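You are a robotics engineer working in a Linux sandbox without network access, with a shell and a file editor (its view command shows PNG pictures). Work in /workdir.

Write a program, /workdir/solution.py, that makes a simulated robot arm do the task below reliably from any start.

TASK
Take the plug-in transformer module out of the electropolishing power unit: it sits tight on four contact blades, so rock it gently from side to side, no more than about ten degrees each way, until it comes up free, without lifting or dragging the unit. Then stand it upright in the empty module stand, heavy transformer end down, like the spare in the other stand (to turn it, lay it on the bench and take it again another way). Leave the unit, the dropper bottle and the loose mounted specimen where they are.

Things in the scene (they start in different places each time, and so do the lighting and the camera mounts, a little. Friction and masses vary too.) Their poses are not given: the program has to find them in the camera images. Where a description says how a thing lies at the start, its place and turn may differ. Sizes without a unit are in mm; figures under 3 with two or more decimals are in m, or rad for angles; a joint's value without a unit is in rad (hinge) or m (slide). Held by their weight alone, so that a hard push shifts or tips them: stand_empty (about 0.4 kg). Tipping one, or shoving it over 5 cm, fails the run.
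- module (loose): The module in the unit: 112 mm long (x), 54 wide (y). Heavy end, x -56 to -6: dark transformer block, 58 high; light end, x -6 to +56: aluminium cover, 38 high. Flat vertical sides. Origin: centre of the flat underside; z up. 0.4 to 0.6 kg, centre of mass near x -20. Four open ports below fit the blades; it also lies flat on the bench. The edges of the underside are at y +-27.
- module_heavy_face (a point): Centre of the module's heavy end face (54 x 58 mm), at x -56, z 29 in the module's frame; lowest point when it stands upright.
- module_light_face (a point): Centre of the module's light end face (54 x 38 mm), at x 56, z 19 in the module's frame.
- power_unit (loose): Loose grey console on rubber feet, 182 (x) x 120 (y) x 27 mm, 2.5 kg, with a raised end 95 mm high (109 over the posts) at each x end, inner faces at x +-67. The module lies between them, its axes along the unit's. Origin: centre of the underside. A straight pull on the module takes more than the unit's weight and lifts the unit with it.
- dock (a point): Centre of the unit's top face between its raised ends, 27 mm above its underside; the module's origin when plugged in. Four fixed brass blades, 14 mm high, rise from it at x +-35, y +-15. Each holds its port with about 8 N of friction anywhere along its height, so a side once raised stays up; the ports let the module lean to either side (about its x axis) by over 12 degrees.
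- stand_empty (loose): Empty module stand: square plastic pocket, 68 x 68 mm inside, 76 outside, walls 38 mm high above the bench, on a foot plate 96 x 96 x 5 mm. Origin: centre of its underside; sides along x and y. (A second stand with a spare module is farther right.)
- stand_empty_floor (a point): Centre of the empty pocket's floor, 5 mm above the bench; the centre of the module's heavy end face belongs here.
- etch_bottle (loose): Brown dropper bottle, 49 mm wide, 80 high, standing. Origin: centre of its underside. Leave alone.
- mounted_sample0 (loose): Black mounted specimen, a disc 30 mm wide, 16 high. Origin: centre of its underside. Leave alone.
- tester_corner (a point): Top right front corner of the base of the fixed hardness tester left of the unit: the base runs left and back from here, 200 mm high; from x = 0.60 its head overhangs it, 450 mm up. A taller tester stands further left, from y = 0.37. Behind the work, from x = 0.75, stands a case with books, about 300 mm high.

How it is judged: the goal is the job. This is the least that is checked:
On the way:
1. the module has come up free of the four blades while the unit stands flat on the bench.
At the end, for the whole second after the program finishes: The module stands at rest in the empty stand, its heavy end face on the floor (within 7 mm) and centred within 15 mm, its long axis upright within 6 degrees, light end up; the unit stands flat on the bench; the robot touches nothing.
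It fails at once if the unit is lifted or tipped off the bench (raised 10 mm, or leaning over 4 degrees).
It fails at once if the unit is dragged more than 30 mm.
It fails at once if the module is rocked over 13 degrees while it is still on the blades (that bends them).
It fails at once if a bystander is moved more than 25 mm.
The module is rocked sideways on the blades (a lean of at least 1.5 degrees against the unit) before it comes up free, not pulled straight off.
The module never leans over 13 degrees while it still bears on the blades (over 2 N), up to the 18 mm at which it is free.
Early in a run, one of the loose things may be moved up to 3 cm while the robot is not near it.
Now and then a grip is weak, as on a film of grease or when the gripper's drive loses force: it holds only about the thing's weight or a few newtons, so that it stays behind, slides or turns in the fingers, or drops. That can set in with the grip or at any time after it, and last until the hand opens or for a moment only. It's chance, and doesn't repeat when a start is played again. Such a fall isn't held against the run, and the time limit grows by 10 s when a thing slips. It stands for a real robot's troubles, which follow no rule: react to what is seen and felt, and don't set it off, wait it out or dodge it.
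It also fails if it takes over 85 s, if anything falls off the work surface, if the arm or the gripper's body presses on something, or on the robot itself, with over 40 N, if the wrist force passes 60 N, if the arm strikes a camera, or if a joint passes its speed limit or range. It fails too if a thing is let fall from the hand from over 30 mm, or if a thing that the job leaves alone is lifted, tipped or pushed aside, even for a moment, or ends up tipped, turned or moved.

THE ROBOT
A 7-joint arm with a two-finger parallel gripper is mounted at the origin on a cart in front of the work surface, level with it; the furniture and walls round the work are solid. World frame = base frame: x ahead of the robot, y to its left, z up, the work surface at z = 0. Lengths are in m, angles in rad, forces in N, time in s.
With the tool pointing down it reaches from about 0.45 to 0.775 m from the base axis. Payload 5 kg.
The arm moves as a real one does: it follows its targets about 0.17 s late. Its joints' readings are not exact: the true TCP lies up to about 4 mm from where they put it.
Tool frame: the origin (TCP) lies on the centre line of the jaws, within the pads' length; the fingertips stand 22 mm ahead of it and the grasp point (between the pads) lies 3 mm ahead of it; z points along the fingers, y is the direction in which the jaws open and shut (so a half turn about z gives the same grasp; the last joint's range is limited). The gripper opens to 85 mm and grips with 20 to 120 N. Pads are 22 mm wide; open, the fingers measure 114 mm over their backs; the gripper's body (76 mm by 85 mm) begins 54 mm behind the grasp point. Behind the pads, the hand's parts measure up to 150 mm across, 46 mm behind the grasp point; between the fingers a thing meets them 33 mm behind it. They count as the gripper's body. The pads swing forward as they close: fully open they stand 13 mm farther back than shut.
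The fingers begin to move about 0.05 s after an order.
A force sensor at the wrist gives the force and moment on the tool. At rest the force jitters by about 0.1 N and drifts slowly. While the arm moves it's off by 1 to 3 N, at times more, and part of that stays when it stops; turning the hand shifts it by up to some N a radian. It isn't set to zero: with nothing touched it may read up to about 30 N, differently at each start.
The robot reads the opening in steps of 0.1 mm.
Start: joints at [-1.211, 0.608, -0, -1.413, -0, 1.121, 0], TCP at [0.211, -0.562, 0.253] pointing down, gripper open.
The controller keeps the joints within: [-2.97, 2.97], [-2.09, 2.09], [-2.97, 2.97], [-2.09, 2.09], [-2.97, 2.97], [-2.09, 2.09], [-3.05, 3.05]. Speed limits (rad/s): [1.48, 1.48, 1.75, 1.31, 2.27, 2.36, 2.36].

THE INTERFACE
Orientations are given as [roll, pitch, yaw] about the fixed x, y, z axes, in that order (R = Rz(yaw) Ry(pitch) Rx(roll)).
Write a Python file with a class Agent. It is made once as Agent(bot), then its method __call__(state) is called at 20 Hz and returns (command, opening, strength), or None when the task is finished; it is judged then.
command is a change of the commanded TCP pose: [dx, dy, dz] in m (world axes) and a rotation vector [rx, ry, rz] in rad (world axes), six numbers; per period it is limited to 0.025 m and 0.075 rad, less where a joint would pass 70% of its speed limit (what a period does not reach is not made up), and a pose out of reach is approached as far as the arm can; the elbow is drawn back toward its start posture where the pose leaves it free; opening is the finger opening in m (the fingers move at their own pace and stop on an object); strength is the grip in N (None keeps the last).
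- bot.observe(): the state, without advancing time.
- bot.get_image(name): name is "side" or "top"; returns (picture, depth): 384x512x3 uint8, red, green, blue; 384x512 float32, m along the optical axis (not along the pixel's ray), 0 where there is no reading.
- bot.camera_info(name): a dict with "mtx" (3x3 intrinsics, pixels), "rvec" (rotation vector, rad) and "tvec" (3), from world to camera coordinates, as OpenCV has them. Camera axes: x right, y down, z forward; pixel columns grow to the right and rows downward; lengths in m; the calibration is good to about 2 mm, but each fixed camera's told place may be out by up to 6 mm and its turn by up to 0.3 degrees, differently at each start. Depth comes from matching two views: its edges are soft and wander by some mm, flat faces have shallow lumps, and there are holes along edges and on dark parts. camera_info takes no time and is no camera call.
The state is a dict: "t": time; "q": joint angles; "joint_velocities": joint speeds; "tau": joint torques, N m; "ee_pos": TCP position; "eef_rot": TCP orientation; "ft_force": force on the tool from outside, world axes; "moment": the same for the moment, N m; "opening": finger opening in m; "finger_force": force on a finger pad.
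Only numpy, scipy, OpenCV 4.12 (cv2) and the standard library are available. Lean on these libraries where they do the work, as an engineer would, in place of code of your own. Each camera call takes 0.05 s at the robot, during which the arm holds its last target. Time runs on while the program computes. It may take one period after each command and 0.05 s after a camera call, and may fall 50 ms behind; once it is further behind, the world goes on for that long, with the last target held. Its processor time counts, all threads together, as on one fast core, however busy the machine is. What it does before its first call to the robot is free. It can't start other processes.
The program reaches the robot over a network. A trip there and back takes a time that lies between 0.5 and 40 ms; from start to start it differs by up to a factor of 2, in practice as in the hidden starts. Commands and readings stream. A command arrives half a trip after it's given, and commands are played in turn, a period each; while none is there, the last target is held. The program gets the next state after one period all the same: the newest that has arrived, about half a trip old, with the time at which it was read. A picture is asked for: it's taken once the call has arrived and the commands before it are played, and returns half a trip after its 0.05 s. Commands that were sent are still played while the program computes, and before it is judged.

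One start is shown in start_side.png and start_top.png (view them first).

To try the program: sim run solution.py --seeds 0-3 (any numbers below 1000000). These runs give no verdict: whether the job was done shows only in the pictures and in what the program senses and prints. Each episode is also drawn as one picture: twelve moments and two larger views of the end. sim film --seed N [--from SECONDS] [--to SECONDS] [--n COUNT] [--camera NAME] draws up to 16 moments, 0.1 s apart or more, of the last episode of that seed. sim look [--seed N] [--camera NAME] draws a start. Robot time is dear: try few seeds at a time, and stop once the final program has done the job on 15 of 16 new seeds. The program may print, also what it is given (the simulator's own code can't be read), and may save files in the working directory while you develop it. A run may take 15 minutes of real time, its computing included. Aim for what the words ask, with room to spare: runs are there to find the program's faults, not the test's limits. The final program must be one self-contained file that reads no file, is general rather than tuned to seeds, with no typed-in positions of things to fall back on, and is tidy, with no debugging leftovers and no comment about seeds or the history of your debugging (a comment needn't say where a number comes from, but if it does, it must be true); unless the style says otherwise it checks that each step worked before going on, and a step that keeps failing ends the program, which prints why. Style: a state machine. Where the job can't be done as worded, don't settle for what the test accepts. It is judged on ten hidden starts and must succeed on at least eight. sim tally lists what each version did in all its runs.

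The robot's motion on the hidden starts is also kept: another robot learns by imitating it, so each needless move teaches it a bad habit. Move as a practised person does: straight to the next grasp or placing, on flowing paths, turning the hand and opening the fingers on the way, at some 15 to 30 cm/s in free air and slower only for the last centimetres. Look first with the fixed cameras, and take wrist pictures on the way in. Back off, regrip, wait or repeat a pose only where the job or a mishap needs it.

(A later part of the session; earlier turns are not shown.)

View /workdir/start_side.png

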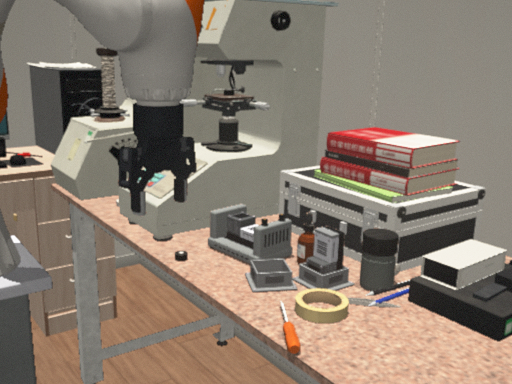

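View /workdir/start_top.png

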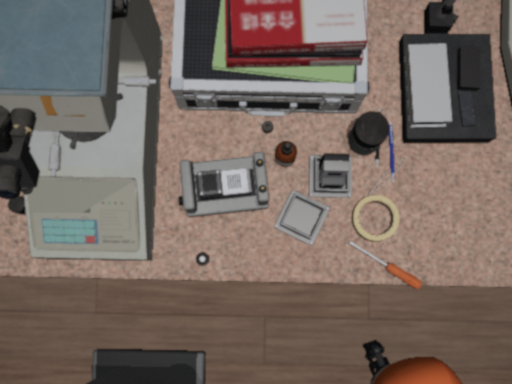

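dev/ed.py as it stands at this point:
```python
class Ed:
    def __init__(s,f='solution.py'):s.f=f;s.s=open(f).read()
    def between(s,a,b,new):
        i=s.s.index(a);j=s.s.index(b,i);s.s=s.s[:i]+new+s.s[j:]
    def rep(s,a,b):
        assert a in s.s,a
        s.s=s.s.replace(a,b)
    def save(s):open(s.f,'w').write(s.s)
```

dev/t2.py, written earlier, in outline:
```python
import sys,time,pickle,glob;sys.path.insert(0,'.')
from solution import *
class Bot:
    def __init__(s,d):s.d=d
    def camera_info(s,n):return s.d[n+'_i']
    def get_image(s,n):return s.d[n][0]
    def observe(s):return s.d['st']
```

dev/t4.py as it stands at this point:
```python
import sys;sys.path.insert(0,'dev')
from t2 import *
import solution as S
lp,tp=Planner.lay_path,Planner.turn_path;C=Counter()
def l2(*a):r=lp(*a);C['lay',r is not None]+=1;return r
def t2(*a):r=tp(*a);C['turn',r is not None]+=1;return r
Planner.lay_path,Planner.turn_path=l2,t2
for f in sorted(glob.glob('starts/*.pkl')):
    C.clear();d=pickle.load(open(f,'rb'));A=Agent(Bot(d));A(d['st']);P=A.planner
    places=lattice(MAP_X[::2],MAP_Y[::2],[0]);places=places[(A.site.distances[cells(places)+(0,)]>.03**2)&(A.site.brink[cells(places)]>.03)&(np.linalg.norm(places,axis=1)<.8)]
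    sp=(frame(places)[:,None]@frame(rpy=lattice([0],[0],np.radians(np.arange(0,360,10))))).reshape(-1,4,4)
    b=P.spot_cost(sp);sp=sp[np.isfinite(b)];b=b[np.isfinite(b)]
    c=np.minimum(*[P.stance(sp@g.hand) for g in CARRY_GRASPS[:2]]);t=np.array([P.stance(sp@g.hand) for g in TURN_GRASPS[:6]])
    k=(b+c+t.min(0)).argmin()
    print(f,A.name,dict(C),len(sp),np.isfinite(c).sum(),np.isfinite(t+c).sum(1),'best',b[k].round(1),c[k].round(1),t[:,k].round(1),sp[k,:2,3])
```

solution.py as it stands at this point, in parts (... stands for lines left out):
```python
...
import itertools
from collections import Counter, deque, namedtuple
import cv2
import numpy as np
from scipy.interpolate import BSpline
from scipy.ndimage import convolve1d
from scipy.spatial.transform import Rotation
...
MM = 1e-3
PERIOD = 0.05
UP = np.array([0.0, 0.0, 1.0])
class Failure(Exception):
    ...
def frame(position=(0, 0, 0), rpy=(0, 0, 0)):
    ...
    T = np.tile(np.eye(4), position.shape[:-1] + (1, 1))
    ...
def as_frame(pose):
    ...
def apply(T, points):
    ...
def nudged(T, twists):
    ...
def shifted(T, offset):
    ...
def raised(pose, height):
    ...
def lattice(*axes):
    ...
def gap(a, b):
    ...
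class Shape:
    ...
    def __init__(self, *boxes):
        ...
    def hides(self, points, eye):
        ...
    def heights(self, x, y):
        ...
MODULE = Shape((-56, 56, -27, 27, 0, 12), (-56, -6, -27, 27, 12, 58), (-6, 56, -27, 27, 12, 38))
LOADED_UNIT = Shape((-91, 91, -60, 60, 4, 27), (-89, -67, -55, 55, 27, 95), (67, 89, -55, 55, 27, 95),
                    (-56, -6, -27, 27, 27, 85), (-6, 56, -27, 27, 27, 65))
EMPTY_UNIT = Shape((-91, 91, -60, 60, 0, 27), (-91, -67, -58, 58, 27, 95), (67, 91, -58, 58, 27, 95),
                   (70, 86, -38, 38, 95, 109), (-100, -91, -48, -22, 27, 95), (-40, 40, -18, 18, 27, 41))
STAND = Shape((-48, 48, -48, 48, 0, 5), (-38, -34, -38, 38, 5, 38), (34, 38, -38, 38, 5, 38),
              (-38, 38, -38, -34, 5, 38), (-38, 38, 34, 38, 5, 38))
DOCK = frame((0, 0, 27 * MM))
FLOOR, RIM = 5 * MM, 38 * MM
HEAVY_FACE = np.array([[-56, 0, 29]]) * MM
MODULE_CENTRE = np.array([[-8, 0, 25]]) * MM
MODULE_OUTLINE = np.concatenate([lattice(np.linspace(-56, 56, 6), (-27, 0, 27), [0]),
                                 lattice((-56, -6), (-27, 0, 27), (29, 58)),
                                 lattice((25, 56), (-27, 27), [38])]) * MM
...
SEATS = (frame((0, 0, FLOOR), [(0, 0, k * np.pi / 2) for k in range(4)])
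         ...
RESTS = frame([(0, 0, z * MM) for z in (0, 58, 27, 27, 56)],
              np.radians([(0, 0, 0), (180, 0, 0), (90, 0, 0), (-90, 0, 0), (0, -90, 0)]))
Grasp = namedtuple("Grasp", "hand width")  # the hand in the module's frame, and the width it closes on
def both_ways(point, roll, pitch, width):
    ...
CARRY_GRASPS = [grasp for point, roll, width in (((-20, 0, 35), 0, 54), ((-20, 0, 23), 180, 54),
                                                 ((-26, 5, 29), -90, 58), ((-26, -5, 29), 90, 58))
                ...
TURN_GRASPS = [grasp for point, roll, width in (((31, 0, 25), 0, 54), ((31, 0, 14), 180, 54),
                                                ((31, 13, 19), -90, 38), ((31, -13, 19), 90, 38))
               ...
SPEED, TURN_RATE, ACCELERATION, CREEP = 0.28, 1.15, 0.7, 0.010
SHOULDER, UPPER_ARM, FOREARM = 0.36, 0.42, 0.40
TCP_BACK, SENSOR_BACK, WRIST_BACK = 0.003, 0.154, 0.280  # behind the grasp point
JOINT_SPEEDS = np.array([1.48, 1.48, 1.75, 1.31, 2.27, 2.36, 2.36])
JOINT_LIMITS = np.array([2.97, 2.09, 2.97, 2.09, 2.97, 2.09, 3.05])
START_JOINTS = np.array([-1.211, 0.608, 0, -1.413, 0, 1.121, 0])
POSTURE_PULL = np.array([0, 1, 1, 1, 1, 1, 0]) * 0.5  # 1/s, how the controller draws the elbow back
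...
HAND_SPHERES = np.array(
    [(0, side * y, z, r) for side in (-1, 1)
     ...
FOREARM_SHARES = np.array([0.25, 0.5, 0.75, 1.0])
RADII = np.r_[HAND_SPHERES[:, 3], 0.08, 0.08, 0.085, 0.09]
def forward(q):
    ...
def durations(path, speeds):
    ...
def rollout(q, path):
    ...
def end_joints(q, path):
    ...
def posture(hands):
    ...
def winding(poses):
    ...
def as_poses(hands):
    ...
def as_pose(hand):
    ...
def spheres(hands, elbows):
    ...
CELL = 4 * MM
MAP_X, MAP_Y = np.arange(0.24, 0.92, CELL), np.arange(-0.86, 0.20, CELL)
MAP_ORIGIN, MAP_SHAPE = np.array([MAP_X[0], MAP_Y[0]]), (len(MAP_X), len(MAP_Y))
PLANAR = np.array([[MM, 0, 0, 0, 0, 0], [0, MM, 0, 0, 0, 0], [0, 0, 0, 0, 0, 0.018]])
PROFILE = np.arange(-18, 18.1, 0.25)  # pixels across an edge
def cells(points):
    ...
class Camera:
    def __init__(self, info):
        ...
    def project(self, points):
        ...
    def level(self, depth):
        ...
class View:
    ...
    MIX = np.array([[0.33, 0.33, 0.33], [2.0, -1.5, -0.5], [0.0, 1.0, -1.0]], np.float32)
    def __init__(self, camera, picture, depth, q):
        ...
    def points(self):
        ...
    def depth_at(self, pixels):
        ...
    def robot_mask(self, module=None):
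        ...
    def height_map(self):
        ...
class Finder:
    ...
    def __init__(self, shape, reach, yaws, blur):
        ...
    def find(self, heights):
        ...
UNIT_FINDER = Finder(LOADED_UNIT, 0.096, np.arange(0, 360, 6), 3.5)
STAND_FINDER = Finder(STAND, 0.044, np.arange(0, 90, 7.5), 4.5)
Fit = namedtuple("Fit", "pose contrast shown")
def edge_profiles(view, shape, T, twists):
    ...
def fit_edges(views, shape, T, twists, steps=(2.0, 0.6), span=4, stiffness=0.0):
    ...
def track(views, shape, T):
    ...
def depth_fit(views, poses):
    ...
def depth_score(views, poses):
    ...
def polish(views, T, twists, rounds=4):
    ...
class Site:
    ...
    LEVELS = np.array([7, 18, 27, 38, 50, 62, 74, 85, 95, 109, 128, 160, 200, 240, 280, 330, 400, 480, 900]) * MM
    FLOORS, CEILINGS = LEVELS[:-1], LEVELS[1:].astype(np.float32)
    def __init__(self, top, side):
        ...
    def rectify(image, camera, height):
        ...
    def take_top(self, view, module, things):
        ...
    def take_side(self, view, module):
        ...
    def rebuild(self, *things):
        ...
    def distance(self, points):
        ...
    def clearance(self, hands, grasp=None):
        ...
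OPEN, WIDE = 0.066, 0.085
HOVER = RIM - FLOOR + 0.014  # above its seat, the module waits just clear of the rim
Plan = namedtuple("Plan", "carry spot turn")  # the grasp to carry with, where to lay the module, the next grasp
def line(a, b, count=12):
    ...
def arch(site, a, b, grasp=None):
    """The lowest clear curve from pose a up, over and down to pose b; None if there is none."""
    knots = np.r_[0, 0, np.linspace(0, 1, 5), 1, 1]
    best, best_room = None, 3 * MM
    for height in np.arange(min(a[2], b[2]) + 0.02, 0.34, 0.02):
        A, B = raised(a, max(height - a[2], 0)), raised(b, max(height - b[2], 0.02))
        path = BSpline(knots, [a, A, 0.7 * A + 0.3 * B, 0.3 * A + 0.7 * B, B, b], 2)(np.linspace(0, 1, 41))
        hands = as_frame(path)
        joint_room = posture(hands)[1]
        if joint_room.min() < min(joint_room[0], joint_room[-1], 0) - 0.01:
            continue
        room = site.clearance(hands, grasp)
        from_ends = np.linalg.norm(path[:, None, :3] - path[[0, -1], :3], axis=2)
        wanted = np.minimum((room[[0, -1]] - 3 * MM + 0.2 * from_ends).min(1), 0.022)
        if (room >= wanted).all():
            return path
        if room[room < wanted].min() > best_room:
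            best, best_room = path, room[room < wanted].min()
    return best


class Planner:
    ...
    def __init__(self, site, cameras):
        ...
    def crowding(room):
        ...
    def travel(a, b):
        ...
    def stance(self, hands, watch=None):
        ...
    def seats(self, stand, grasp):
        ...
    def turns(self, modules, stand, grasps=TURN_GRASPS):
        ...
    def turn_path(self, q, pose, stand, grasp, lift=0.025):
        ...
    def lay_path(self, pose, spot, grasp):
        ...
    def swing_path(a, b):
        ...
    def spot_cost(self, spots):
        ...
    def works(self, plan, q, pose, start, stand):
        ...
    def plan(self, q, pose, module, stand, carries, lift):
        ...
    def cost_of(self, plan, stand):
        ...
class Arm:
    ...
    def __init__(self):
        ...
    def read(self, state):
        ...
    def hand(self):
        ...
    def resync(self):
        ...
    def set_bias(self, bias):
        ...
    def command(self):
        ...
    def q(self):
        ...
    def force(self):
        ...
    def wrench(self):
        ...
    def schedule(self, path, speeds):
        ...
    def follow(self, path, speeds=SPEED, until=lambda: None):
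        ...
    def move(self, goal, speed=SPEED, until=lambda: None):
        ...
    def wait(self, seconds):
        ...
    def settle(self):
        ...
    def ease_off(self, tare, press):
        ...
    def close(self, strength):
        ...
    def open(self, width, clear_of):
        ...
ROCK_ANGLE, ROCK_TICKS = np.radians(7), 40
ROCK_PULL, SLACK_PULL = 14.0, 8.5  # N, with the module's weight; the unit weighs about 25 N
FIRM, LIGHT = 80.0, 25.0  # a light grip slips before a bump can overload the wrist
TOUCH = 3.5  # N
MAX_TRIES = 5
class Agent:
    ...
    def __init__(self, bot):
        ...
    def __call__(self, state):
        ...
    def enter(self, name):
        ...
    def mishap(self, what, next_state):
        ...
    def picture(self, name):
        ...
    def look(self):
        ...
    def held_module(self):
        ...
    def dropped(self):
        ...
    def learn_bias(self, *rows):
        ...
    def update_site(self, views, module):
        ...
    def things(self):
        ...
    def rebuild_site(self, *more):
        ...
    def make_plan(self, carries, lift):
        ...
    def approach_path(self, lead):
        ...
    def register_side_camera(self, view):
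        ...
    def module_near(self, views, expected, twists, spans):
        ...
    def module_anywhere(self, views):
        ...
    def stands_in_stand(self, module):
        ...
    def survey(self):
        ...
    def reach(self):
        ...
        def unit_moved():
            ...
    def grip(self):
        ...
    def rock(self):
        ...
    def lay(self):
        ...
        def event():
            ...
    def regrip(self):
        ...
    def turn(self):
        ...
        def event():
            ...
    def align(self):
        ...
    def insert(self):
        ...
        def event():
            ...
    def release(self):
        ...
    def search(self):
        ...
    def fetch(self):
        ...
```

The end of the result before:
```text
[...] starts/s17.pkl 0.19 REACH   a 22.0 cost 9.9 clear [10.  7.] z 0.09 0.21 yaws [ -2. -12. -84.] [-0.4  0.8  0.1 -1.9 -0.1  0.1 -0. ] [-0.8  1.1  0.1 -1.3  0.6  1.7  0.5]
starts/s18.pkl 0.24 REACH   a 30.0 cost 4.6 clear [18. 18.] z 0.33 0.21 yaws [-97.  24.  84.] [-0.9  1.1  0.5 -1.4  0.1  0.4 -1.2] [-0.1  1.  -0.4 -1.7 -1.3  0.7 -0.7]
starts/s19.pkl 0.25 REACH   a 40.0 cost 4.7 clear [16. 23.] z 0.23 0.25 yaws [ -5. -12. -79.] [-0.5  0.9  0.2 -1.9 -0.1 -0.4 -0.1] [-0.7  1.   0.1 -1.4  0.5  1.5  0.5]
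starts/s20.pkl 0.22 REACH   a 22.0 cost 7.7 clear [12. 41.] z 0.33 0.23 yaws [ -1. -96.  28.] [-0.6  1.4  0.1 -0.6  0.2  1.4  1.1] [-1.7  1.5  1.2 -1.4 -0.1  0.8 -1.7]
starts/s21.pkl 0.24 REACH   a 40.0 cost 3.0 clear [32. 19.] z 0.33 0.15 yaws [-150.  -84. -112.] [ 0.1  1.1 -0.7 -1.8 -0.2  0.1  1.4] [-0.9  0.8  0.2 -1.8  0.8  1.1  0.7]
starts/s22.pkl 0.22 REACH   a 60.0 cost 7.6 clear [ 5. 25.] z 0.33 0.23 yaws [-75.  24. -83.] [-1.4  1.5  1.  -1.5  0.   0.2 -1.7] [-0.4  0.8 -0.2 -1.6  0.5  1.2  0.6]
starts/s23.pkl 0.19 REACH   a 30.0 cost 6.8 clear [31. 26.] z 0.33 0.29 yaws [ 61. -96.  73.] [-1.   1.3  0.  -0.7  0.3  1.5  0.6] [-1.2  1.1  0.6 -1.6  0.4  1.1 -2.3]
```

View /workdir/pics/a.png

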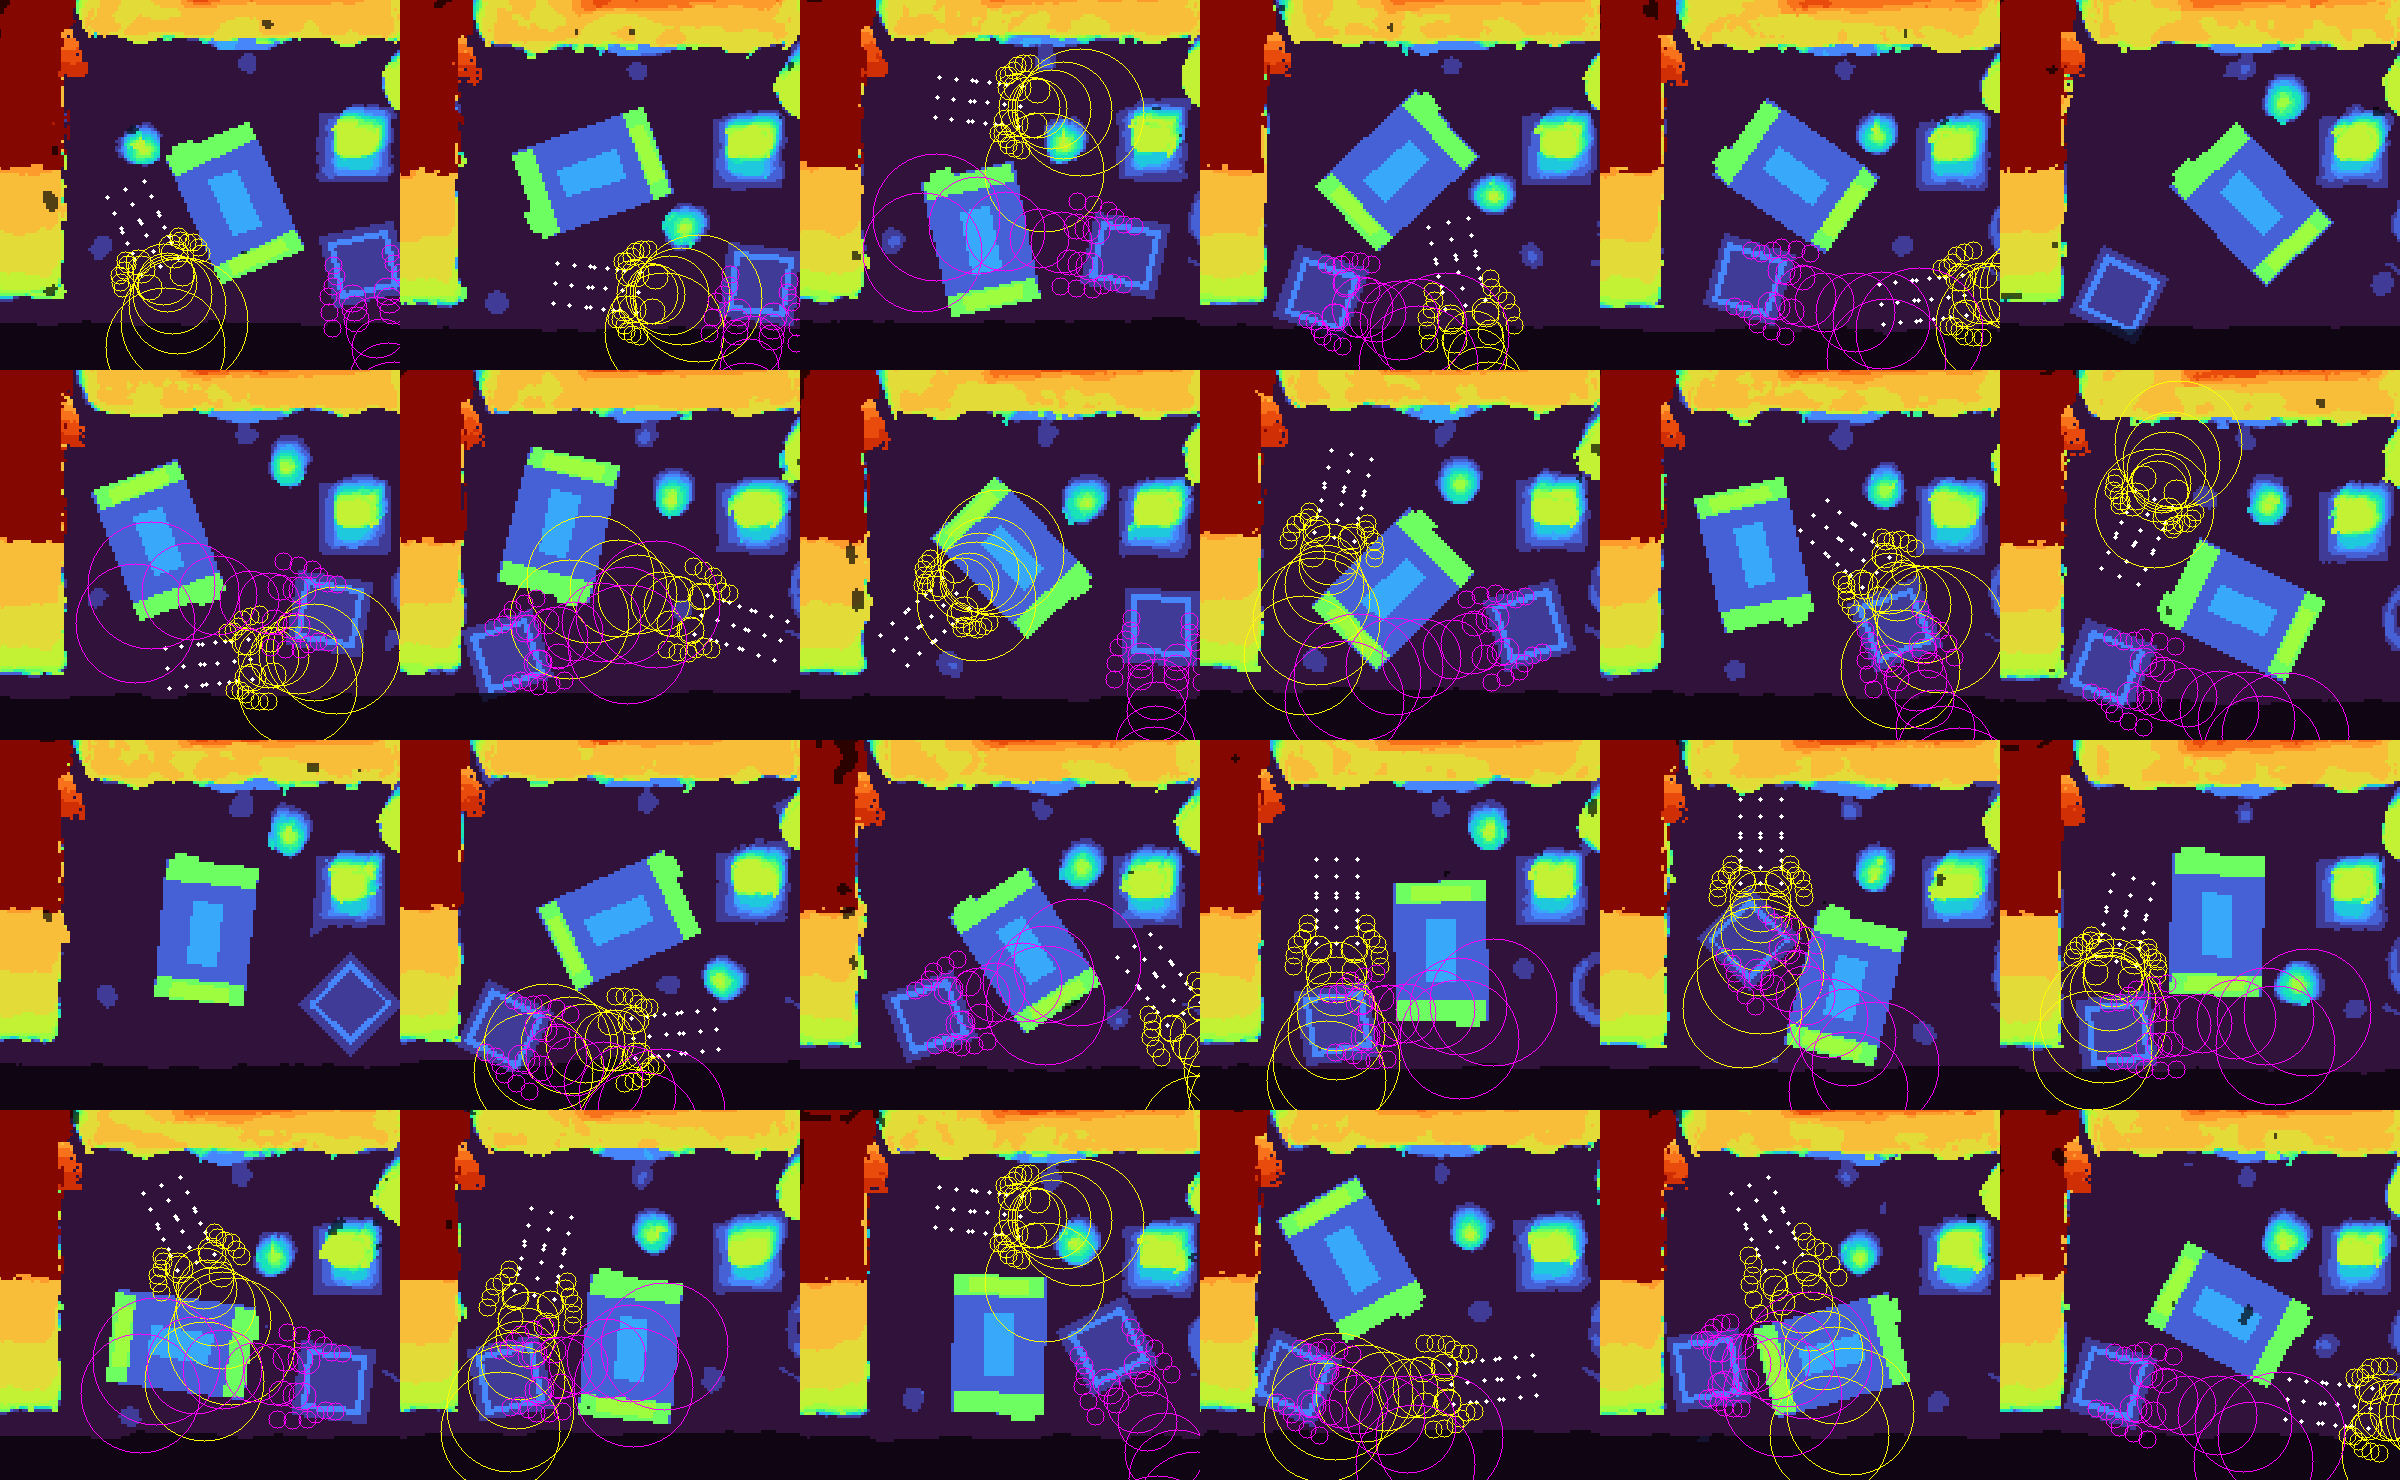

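```bash
cd /workdir; python3 - <<'E'
import sys;sys.path.insert(0,'dev')
from ed import Ed
e=Ed()
e.between("        from_ends =","        if (room >= wanted)",'''        # Beside either end, as much room is wanted as there is straight above that end.
        end = np.where(np.arange(len(path))[:, None] < len(path) / 2, a, b)
        above = np.c_[end[:, :2], path[:, 2], end[:, 3:]]
        aside = np.linalg.norm((path - above)[:, :2], axis=1)
        wanted = np.clip(site.clearance(as_frame(above), grasp) - 3 * MM + 0.15 * aside, 0, 0.02)
''')
e.save()
E
cat > dev/t4.py <<'E'
import sys;sys.path.insert(0,'dev')
from t2 import *
import solution as S
lp,tp,ej=Planner.lay_path,Planner.turn_path,S.end_joints;C=Counter()
def l2(*a):r=lp(*a);C['lay',r is not None]+=1;return r
def t2(*a):r=tp(*a);C['turn',r is not None]+=1;return r
def e2(*a):r=ej(*a);C['ej',r is not None]+=1;return r
Planner.lay_path,Planner.turn_path,S.end_joints=l2,t2,e2
for f in sys.argv[1:]:
    C.clear();d=pickle.load(open(f'starts/{f}.pkl','rb'));A=Agent(Bot(d));A(d['st']);P=A.planner
    places=lattice(MAP_X[::2],MAP_Y[::2],[0]);places=places[(A.site.distances[cells(places)+(0,)]>.03**2)&(A.site.brink[cells(places)]>.03)&(np.linalg.norm(places,axis=1)<.8)]
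    sp=(frame(places)[:,None]@frame(rpy=lattice([0],[0],np.radians(np.arange(0,360,10))))).reshape(-1,4,4)
    b=P.spot_cost(sp);sp=sp[np.isfinite(b)];b=b[np.isfinite(b)]
    c=P.stance(sp@CARRY_GRASPS[0].hand);t=np.array([P.stance(sp@g.hand) for g in TURN_GRASPS[:10:2]])
    print(f,A.name,dict(C),len(sp),np.isfinite(c).sum(),np.isfinite(t+c).sum(1),[P.seats(A.stand,g)[1].round(1) for g in TURN_GRASPS[0:10:2]])
    for g in TURN_GRASPS[:10:2]:
        H=sp@g.hand;ok=posture(H)[1]>0;cl=np.minimum(A.site.clearance(H),A.site.clearance(sp@CARRY_GRASPS[0].hand))-9*~ok;k=cl.argmax()
        print('  ',cl[k].round(3),sp[k,:2,3],np.degrees(np.arctan2(sp[k,1,0],sp[k,0,0])).round(),((A.site.distance(spheres(H[k:k+1],posture(H[k:k+1])[0]))-RADII)[0]*1e3).round().astype(int))
E
OMP_NUM_THREADS=1 python3 dev/t4.py s05 s12 s11 s14 s22;OMP_NUM_THREADS=1 python3 dev/t2.py | grep -v Stopp | cut -c1-110
```

```text
Stopped in SURVEY: no free place on the bench from which to stand the module up.
s05 SURVEY {('lay', True): 2, ('ej', True): 2} 5368 1226 [0 0 0 0 0] [array([0.5, inf, inf, inf]), array([0.1, 2.6, inf, inf]), array([0.1, 1.1, inf, inf]), array([0.2, 1.3, inf, inf]), array([0.4, 1.2, inf, inf])]
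   0.003 [ 0.464 -0.284] -160.0 [  5  18  21  22  43  65  43  22  26  24  15  19  23  40  57  37  66  52  47  64  85 107 139 243 274 265 247]
   0.003 [ 0.464 -0.284] -160.0 [  5  18  21  25  43  64  44  22  26  24  18  22  26  43  61  41  70  56  52  66  87 109 144 241 299 282 262]
   0.003 [ 0.464 -0.284] -160.0 [  5  19  22  26  46  64  48  19  26  24  24  28  35  46  65  47  69  60  56  72  92 118 152 239 322 304 280]
   0.003 [ 0.464 -0.284] -160.0 [  6  18  26  29  43  64  48  19  25  26  24  32  46  46  67  49  69  63  64  76 101 126 152 219 295 323 302]
   0.003 [ 0.464 -0.284] -160.0 [  6  17  25  30  46  63  50  19  27  28  26  35  54  48  67  56  65  64  68  85 110 135 135 191 263 337 325]
Stopped in SURVEY: no free place on the bench from which to stand the module up.
s12 SURVEY {} 2180 33 [0 0 0 0 0] [array([0.5, inf, 1.3, 1.1]), array([0.2, inf, 0. , 0.8]), array([0. , inf, 0. , 0.2]), array([0. , inf, 0.1, 0.3]), array([0.1, inf, 0.2, 0.4])]
   0.0 [ 0.592 -0.196] 170.0 [ 20  20  11   3   2   6  27   2   4  10  15   8   3  23  26  31  34  14  20  33  28  26  41 102 114 131 148]
   -0.003 [ 0.464 -0.388] 150.0 [  4   8  13  15  24  36  25  39  50  59  68  86  98  55  22  52  52  77  35  60  82 107 141 235 271 269 252]
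   -0.003 [ 0.56  -0.412] -170.0 [  9  13  13   3   4   6  29  15  14   5   5  23  43  11  30  41  32  12  21  47  67  88 125 195 278 319 297]
   -0.001 [ 0.44  -0.196] -110.0 [ 71  81  92 103 109 116  70   4   6   3  -1  -1   4  21  70  26  77  30  30  39  45  62  91 164 250 307 300]
   -0.001 [ 0.44  -0.196] -110.0 [ 71  82  92 102 112 120  69   4   6   3  -1   0   4  25  74  24  76  30  34  41  47  59  66 147 224 303 317]
s11 REACH {('lay', True): 4, ('ej', True): 5, ('turn', False): 1, ('turn', True): 1} 4830 1211 [12  7  0  0  0] [array([1.3, inf, inf, inf]), array([0.4, 6.2, inf, inf]), array([0.2, 5.1, inf, inf]), array([0.3, inf, inf, inf]), array([0.4, inf, inf, inf])]
   0.008 [ 0.64 -0.22] 160.0 [ 44  44  36  24  21  17  46  31  31  22  13  10  11  38  52  40  41  30  33  43  24   8  14  61  82  98 119]
   0.009 [ 0.672 -0.236] 160.0 [ 60  60  48  40  34  28  62  19  31  24  16  11  10  36  64  39  51  35  35  43  34  12   9  57  83  94 121]
   0.003 [ 0.648 -0.228] 160.0 [ 54  48  39  33  25  20  51  27  26  17   9   6   5  33  52  34  40  21  21  26  17   3   5  83  93 105 119]
   0.001 [ 0.68  -0.228] 170.0 [ 54  56  45  36  34  30  58  18  26  26  15   6   2  34  60  34  57  26  23  12   7  18   6  76 115 117 126]
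   -0.003 [ 0.456 -0.508] -160.0 [ 49  58  63  65  82  98  72  -2  12  19  26  41  51  41  91  67  90  59  71  90 102 120 119 186 219 273 339]
s14 REACH {('lay', True): 1, ('ej', True): 2, ('turn', True): 1} 3606 588 [18 14 12  9  5] [array([inf, inf, inf, inf]), array([inf, 0.8, inf, inf]), array([inf, 0.3, inf, inf]), array([inf, 0.6, inf, inf]), array([inf, 0.6, inf, inf])]
   0.008 [ 0.504 -0.5  ] -140.0 [  8  19  28  35  58  79  44  10  13  14  22  44  65  36  70  63  61  48  56  86 120 145 176 213 262 319 327]
   0.008 [ 0.504 -0.5  ] -140.0 [  8  22  29  37  59  81  43  10  13  13  20  40  60  32  68  61  55  41  51  79 108 128 160 220 264 315 337]
   0.009 [ 0.504 -0.5  ] -140.0 [  9  22  31  39  61  85  38  10  10  11  16  34  53  27  66  57  50  31  43  69  88 107 132 220 263 300 339]
   0.009 [ 0.504 -0.5  ] -140.0 [  9  21  29  38  63  85  35  10  11  10  12  28  45  21  62  51  43  20  32  54  68  81 105 191 259 276 312]
   0.006 [ 0.464 -0.508] -170.0 [ 11  23  33  45  69  92  55   6  21  25  34  48  64  50  80  72  79  70  79 107 126 144 139 219 252 304 356]
s22 REACH {('lay', True): 1, ('ej', True): 2, ('turn', True): 1} 7836 4301 [612 323 104   8   0] [array([inf, inf, inf, inf]), array([inf, inf, inf, inf]), array([inf, inf, inf, inf]), array([inf,  2., inf, inf]), array([inf, 0.8, inf, inf])]
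   0.029 [ 0.672 -0.268] 160.0 [ 87  90  84  72  68  64  81  40  46  45  39  45  57  63  93  64  60  39  33  37  51  54  34  62 100 111 131]
   0.024 [ 0.68  -0.284] 160.0 [ 88  92  92  85  80  76  82  24  29  28  26  32  48  48  87  52  57  41  27  28  34  46  50  81 117 122 139]
   0.014 [ 0.688 -0.268] 160.0 [ 75  79  74  71  64  57  86  41  45  43  42  53  49  65  87  68  61  38  25  15  16  27  18  84 106 112 127]
   0.007 [ 0.512 -0.516] -170.0 [ 16  10  12  19  35  52  22   9   7  12  19  35  52  24  52  54  28  37  43  71 100 119 147 220 272 327 339]
   0.004 [ 0.512 -0.516] -170.0 [ 17   9   8  14  26  43  15   9   4   8  14  26  42  20  45  48  22  32  36  63  90 109 133 202 249 305 349]
starts/s00.pkl 0.21 REACH   a 22.0 cost 7.6 clear [14. 36.] z 0.17 0.21 yaws [  23.   24. -168.] [-1.   0.9  0
starts/s01.pkl 0.22 REACH   a 22.0 cost 3.0 clear [28. 41.] z 0.15 0.16 yaws [-71. -96.  -7.] [-0.9  1.   0.1 
starts/s02.pkl 0.22 REACH   a 22.0 cost 7.2 clear [ 9. 18.] z 0.15 0.19 yaws [12. 84. 79.] [-0.7  1.4  0.4 -0.
starts/s03.pkl 0.23 REACH   a 50.0 cost 3.7 clear [38. 33.] z 0.17 0.21 yaws [ -47.   12. -109.] [-1.8  1.3  0
starts/s04.pkl 0.19 REACH   a 30.0 cost 6.2 clear [37. 24.] z 0.23 0.15 yaws [-125.  -84.   73.] [-1.   1.4  0
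starts/s05.pkl 0.19 SURVEY
starts/s06.pkl 0.2 REACH   a 30.0 cost 5.1 clear [29. 29.] z 0.17 0.16 yaws [ 20. -84. -99.] [-0.9  1.1  0.1 -
starts/s07.pkl 0.23 REACH   a 40.0 cost 4.7 clear [31. 24.] z 0.17 0.15 yaws [-13.  72. 108.] [-0.3  1.1 -0.3 
starts/s08.pkl 0.18 REACH   a 22.0 cost 8.6 clear [12. 41.] z 0.17 0.21 yaws [ 44. -48.  -2.] [-0.5  1.1  0.  
starts/s09.pkl 0.24 REACH   a 30.0 cost 9.6 clear [10. 28.] z 0.17 0.21 yaws [-45. -12. 107.] [-0.4  0.9  0.1 
starts/s10.pkl 0.19 REACH   a 22.0 cost 8.1 clear [18. 23.] z 0.19 0.17 yaws [  13. -132.  -69.] [-0.8  1.1  0
starts/s11.pkl 0.28 REACH   a 22.0 cost 10.7 clear [ 5. 19.] z 0.21 0.25 yaws [-116.  -24.   69.] [-0.4  1.3  
starts/s12.pkl 0.13 SURVEY
starts/s13.pkl 0.19 REACH   a 30.0 cost 8.2 clear [15. 27.] z 0.19 0.15 yaws [ -65.  -84. -118.] [-0.1  1.  -0
starts/s14.pkl 0.19 REACH   a 40.0 cost 9.8 clear [ 5. 34.] z 0.19 0.23 yaws [ 33.  36. -70.] [-1.3  1.3  0.5 
starts/s15.pkl 0.26 REACH   a 40.0 cost 5.8 clear [23. 17.] z 0.23 0.19 yaws [-179.   -0.  -83.] [-0.8  1.   0
starts/s16.pkl 0.26 REACH   a 30.0 cost 8.3 clear [18. 19.] z 0.19 0.17 yaws [ -14.   -0. -135.] [-0.7  1.   0
starts/s17.pkl 0.19 REACH   a 22.0 cost 9.9 clear [10.  7.] z 0.21 0.19 yaws [ -2. -12. -84.] [-0.4  0.8  0.1 
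starts/s18.pkl 0.25 REACH   a 30.0 cost 4.6 clear [18. 18.] z 0.19 0.21 yaws [-97.  24.  84.] [-0.9  1.1  0.5 
starts/s19.pkl 0.26 REACH   a 40.0 cost 4.7 clear [16. 23.] z 0.21 0.16 yaws [ -5. -12. -79.] [-0.5  0.9  0.2 
starts/s20.pkl 0.22 REACH   a 22.0 cost 7.7 clear [12. 41.] z 0.23 0.21 yaws [ -1. -96.  28.] [-0.6  1.4  0.1 
starts/s21.pkl 0.26 REACH   a 40.0 cost 3.0 clear [32. 19.] z 0.19 0.15 yaws [-150.  -84. -112.] [ 0.1  1.1 -0
starts/s22.pkl 0.21 REACH   a 60.0 cost 7.6 clear [ 5. 25.] z 0.19 0.23 yaws [-75.  24. -83.] [-1.4  1.6  1.1 
starts/s23.pkl 0.19 REACH   a 30.0 cost 6.8 clear [31. 26.] z 0.21 0.25 yaws [ 61. -96.  73.] [-1.   1.3  0.
```

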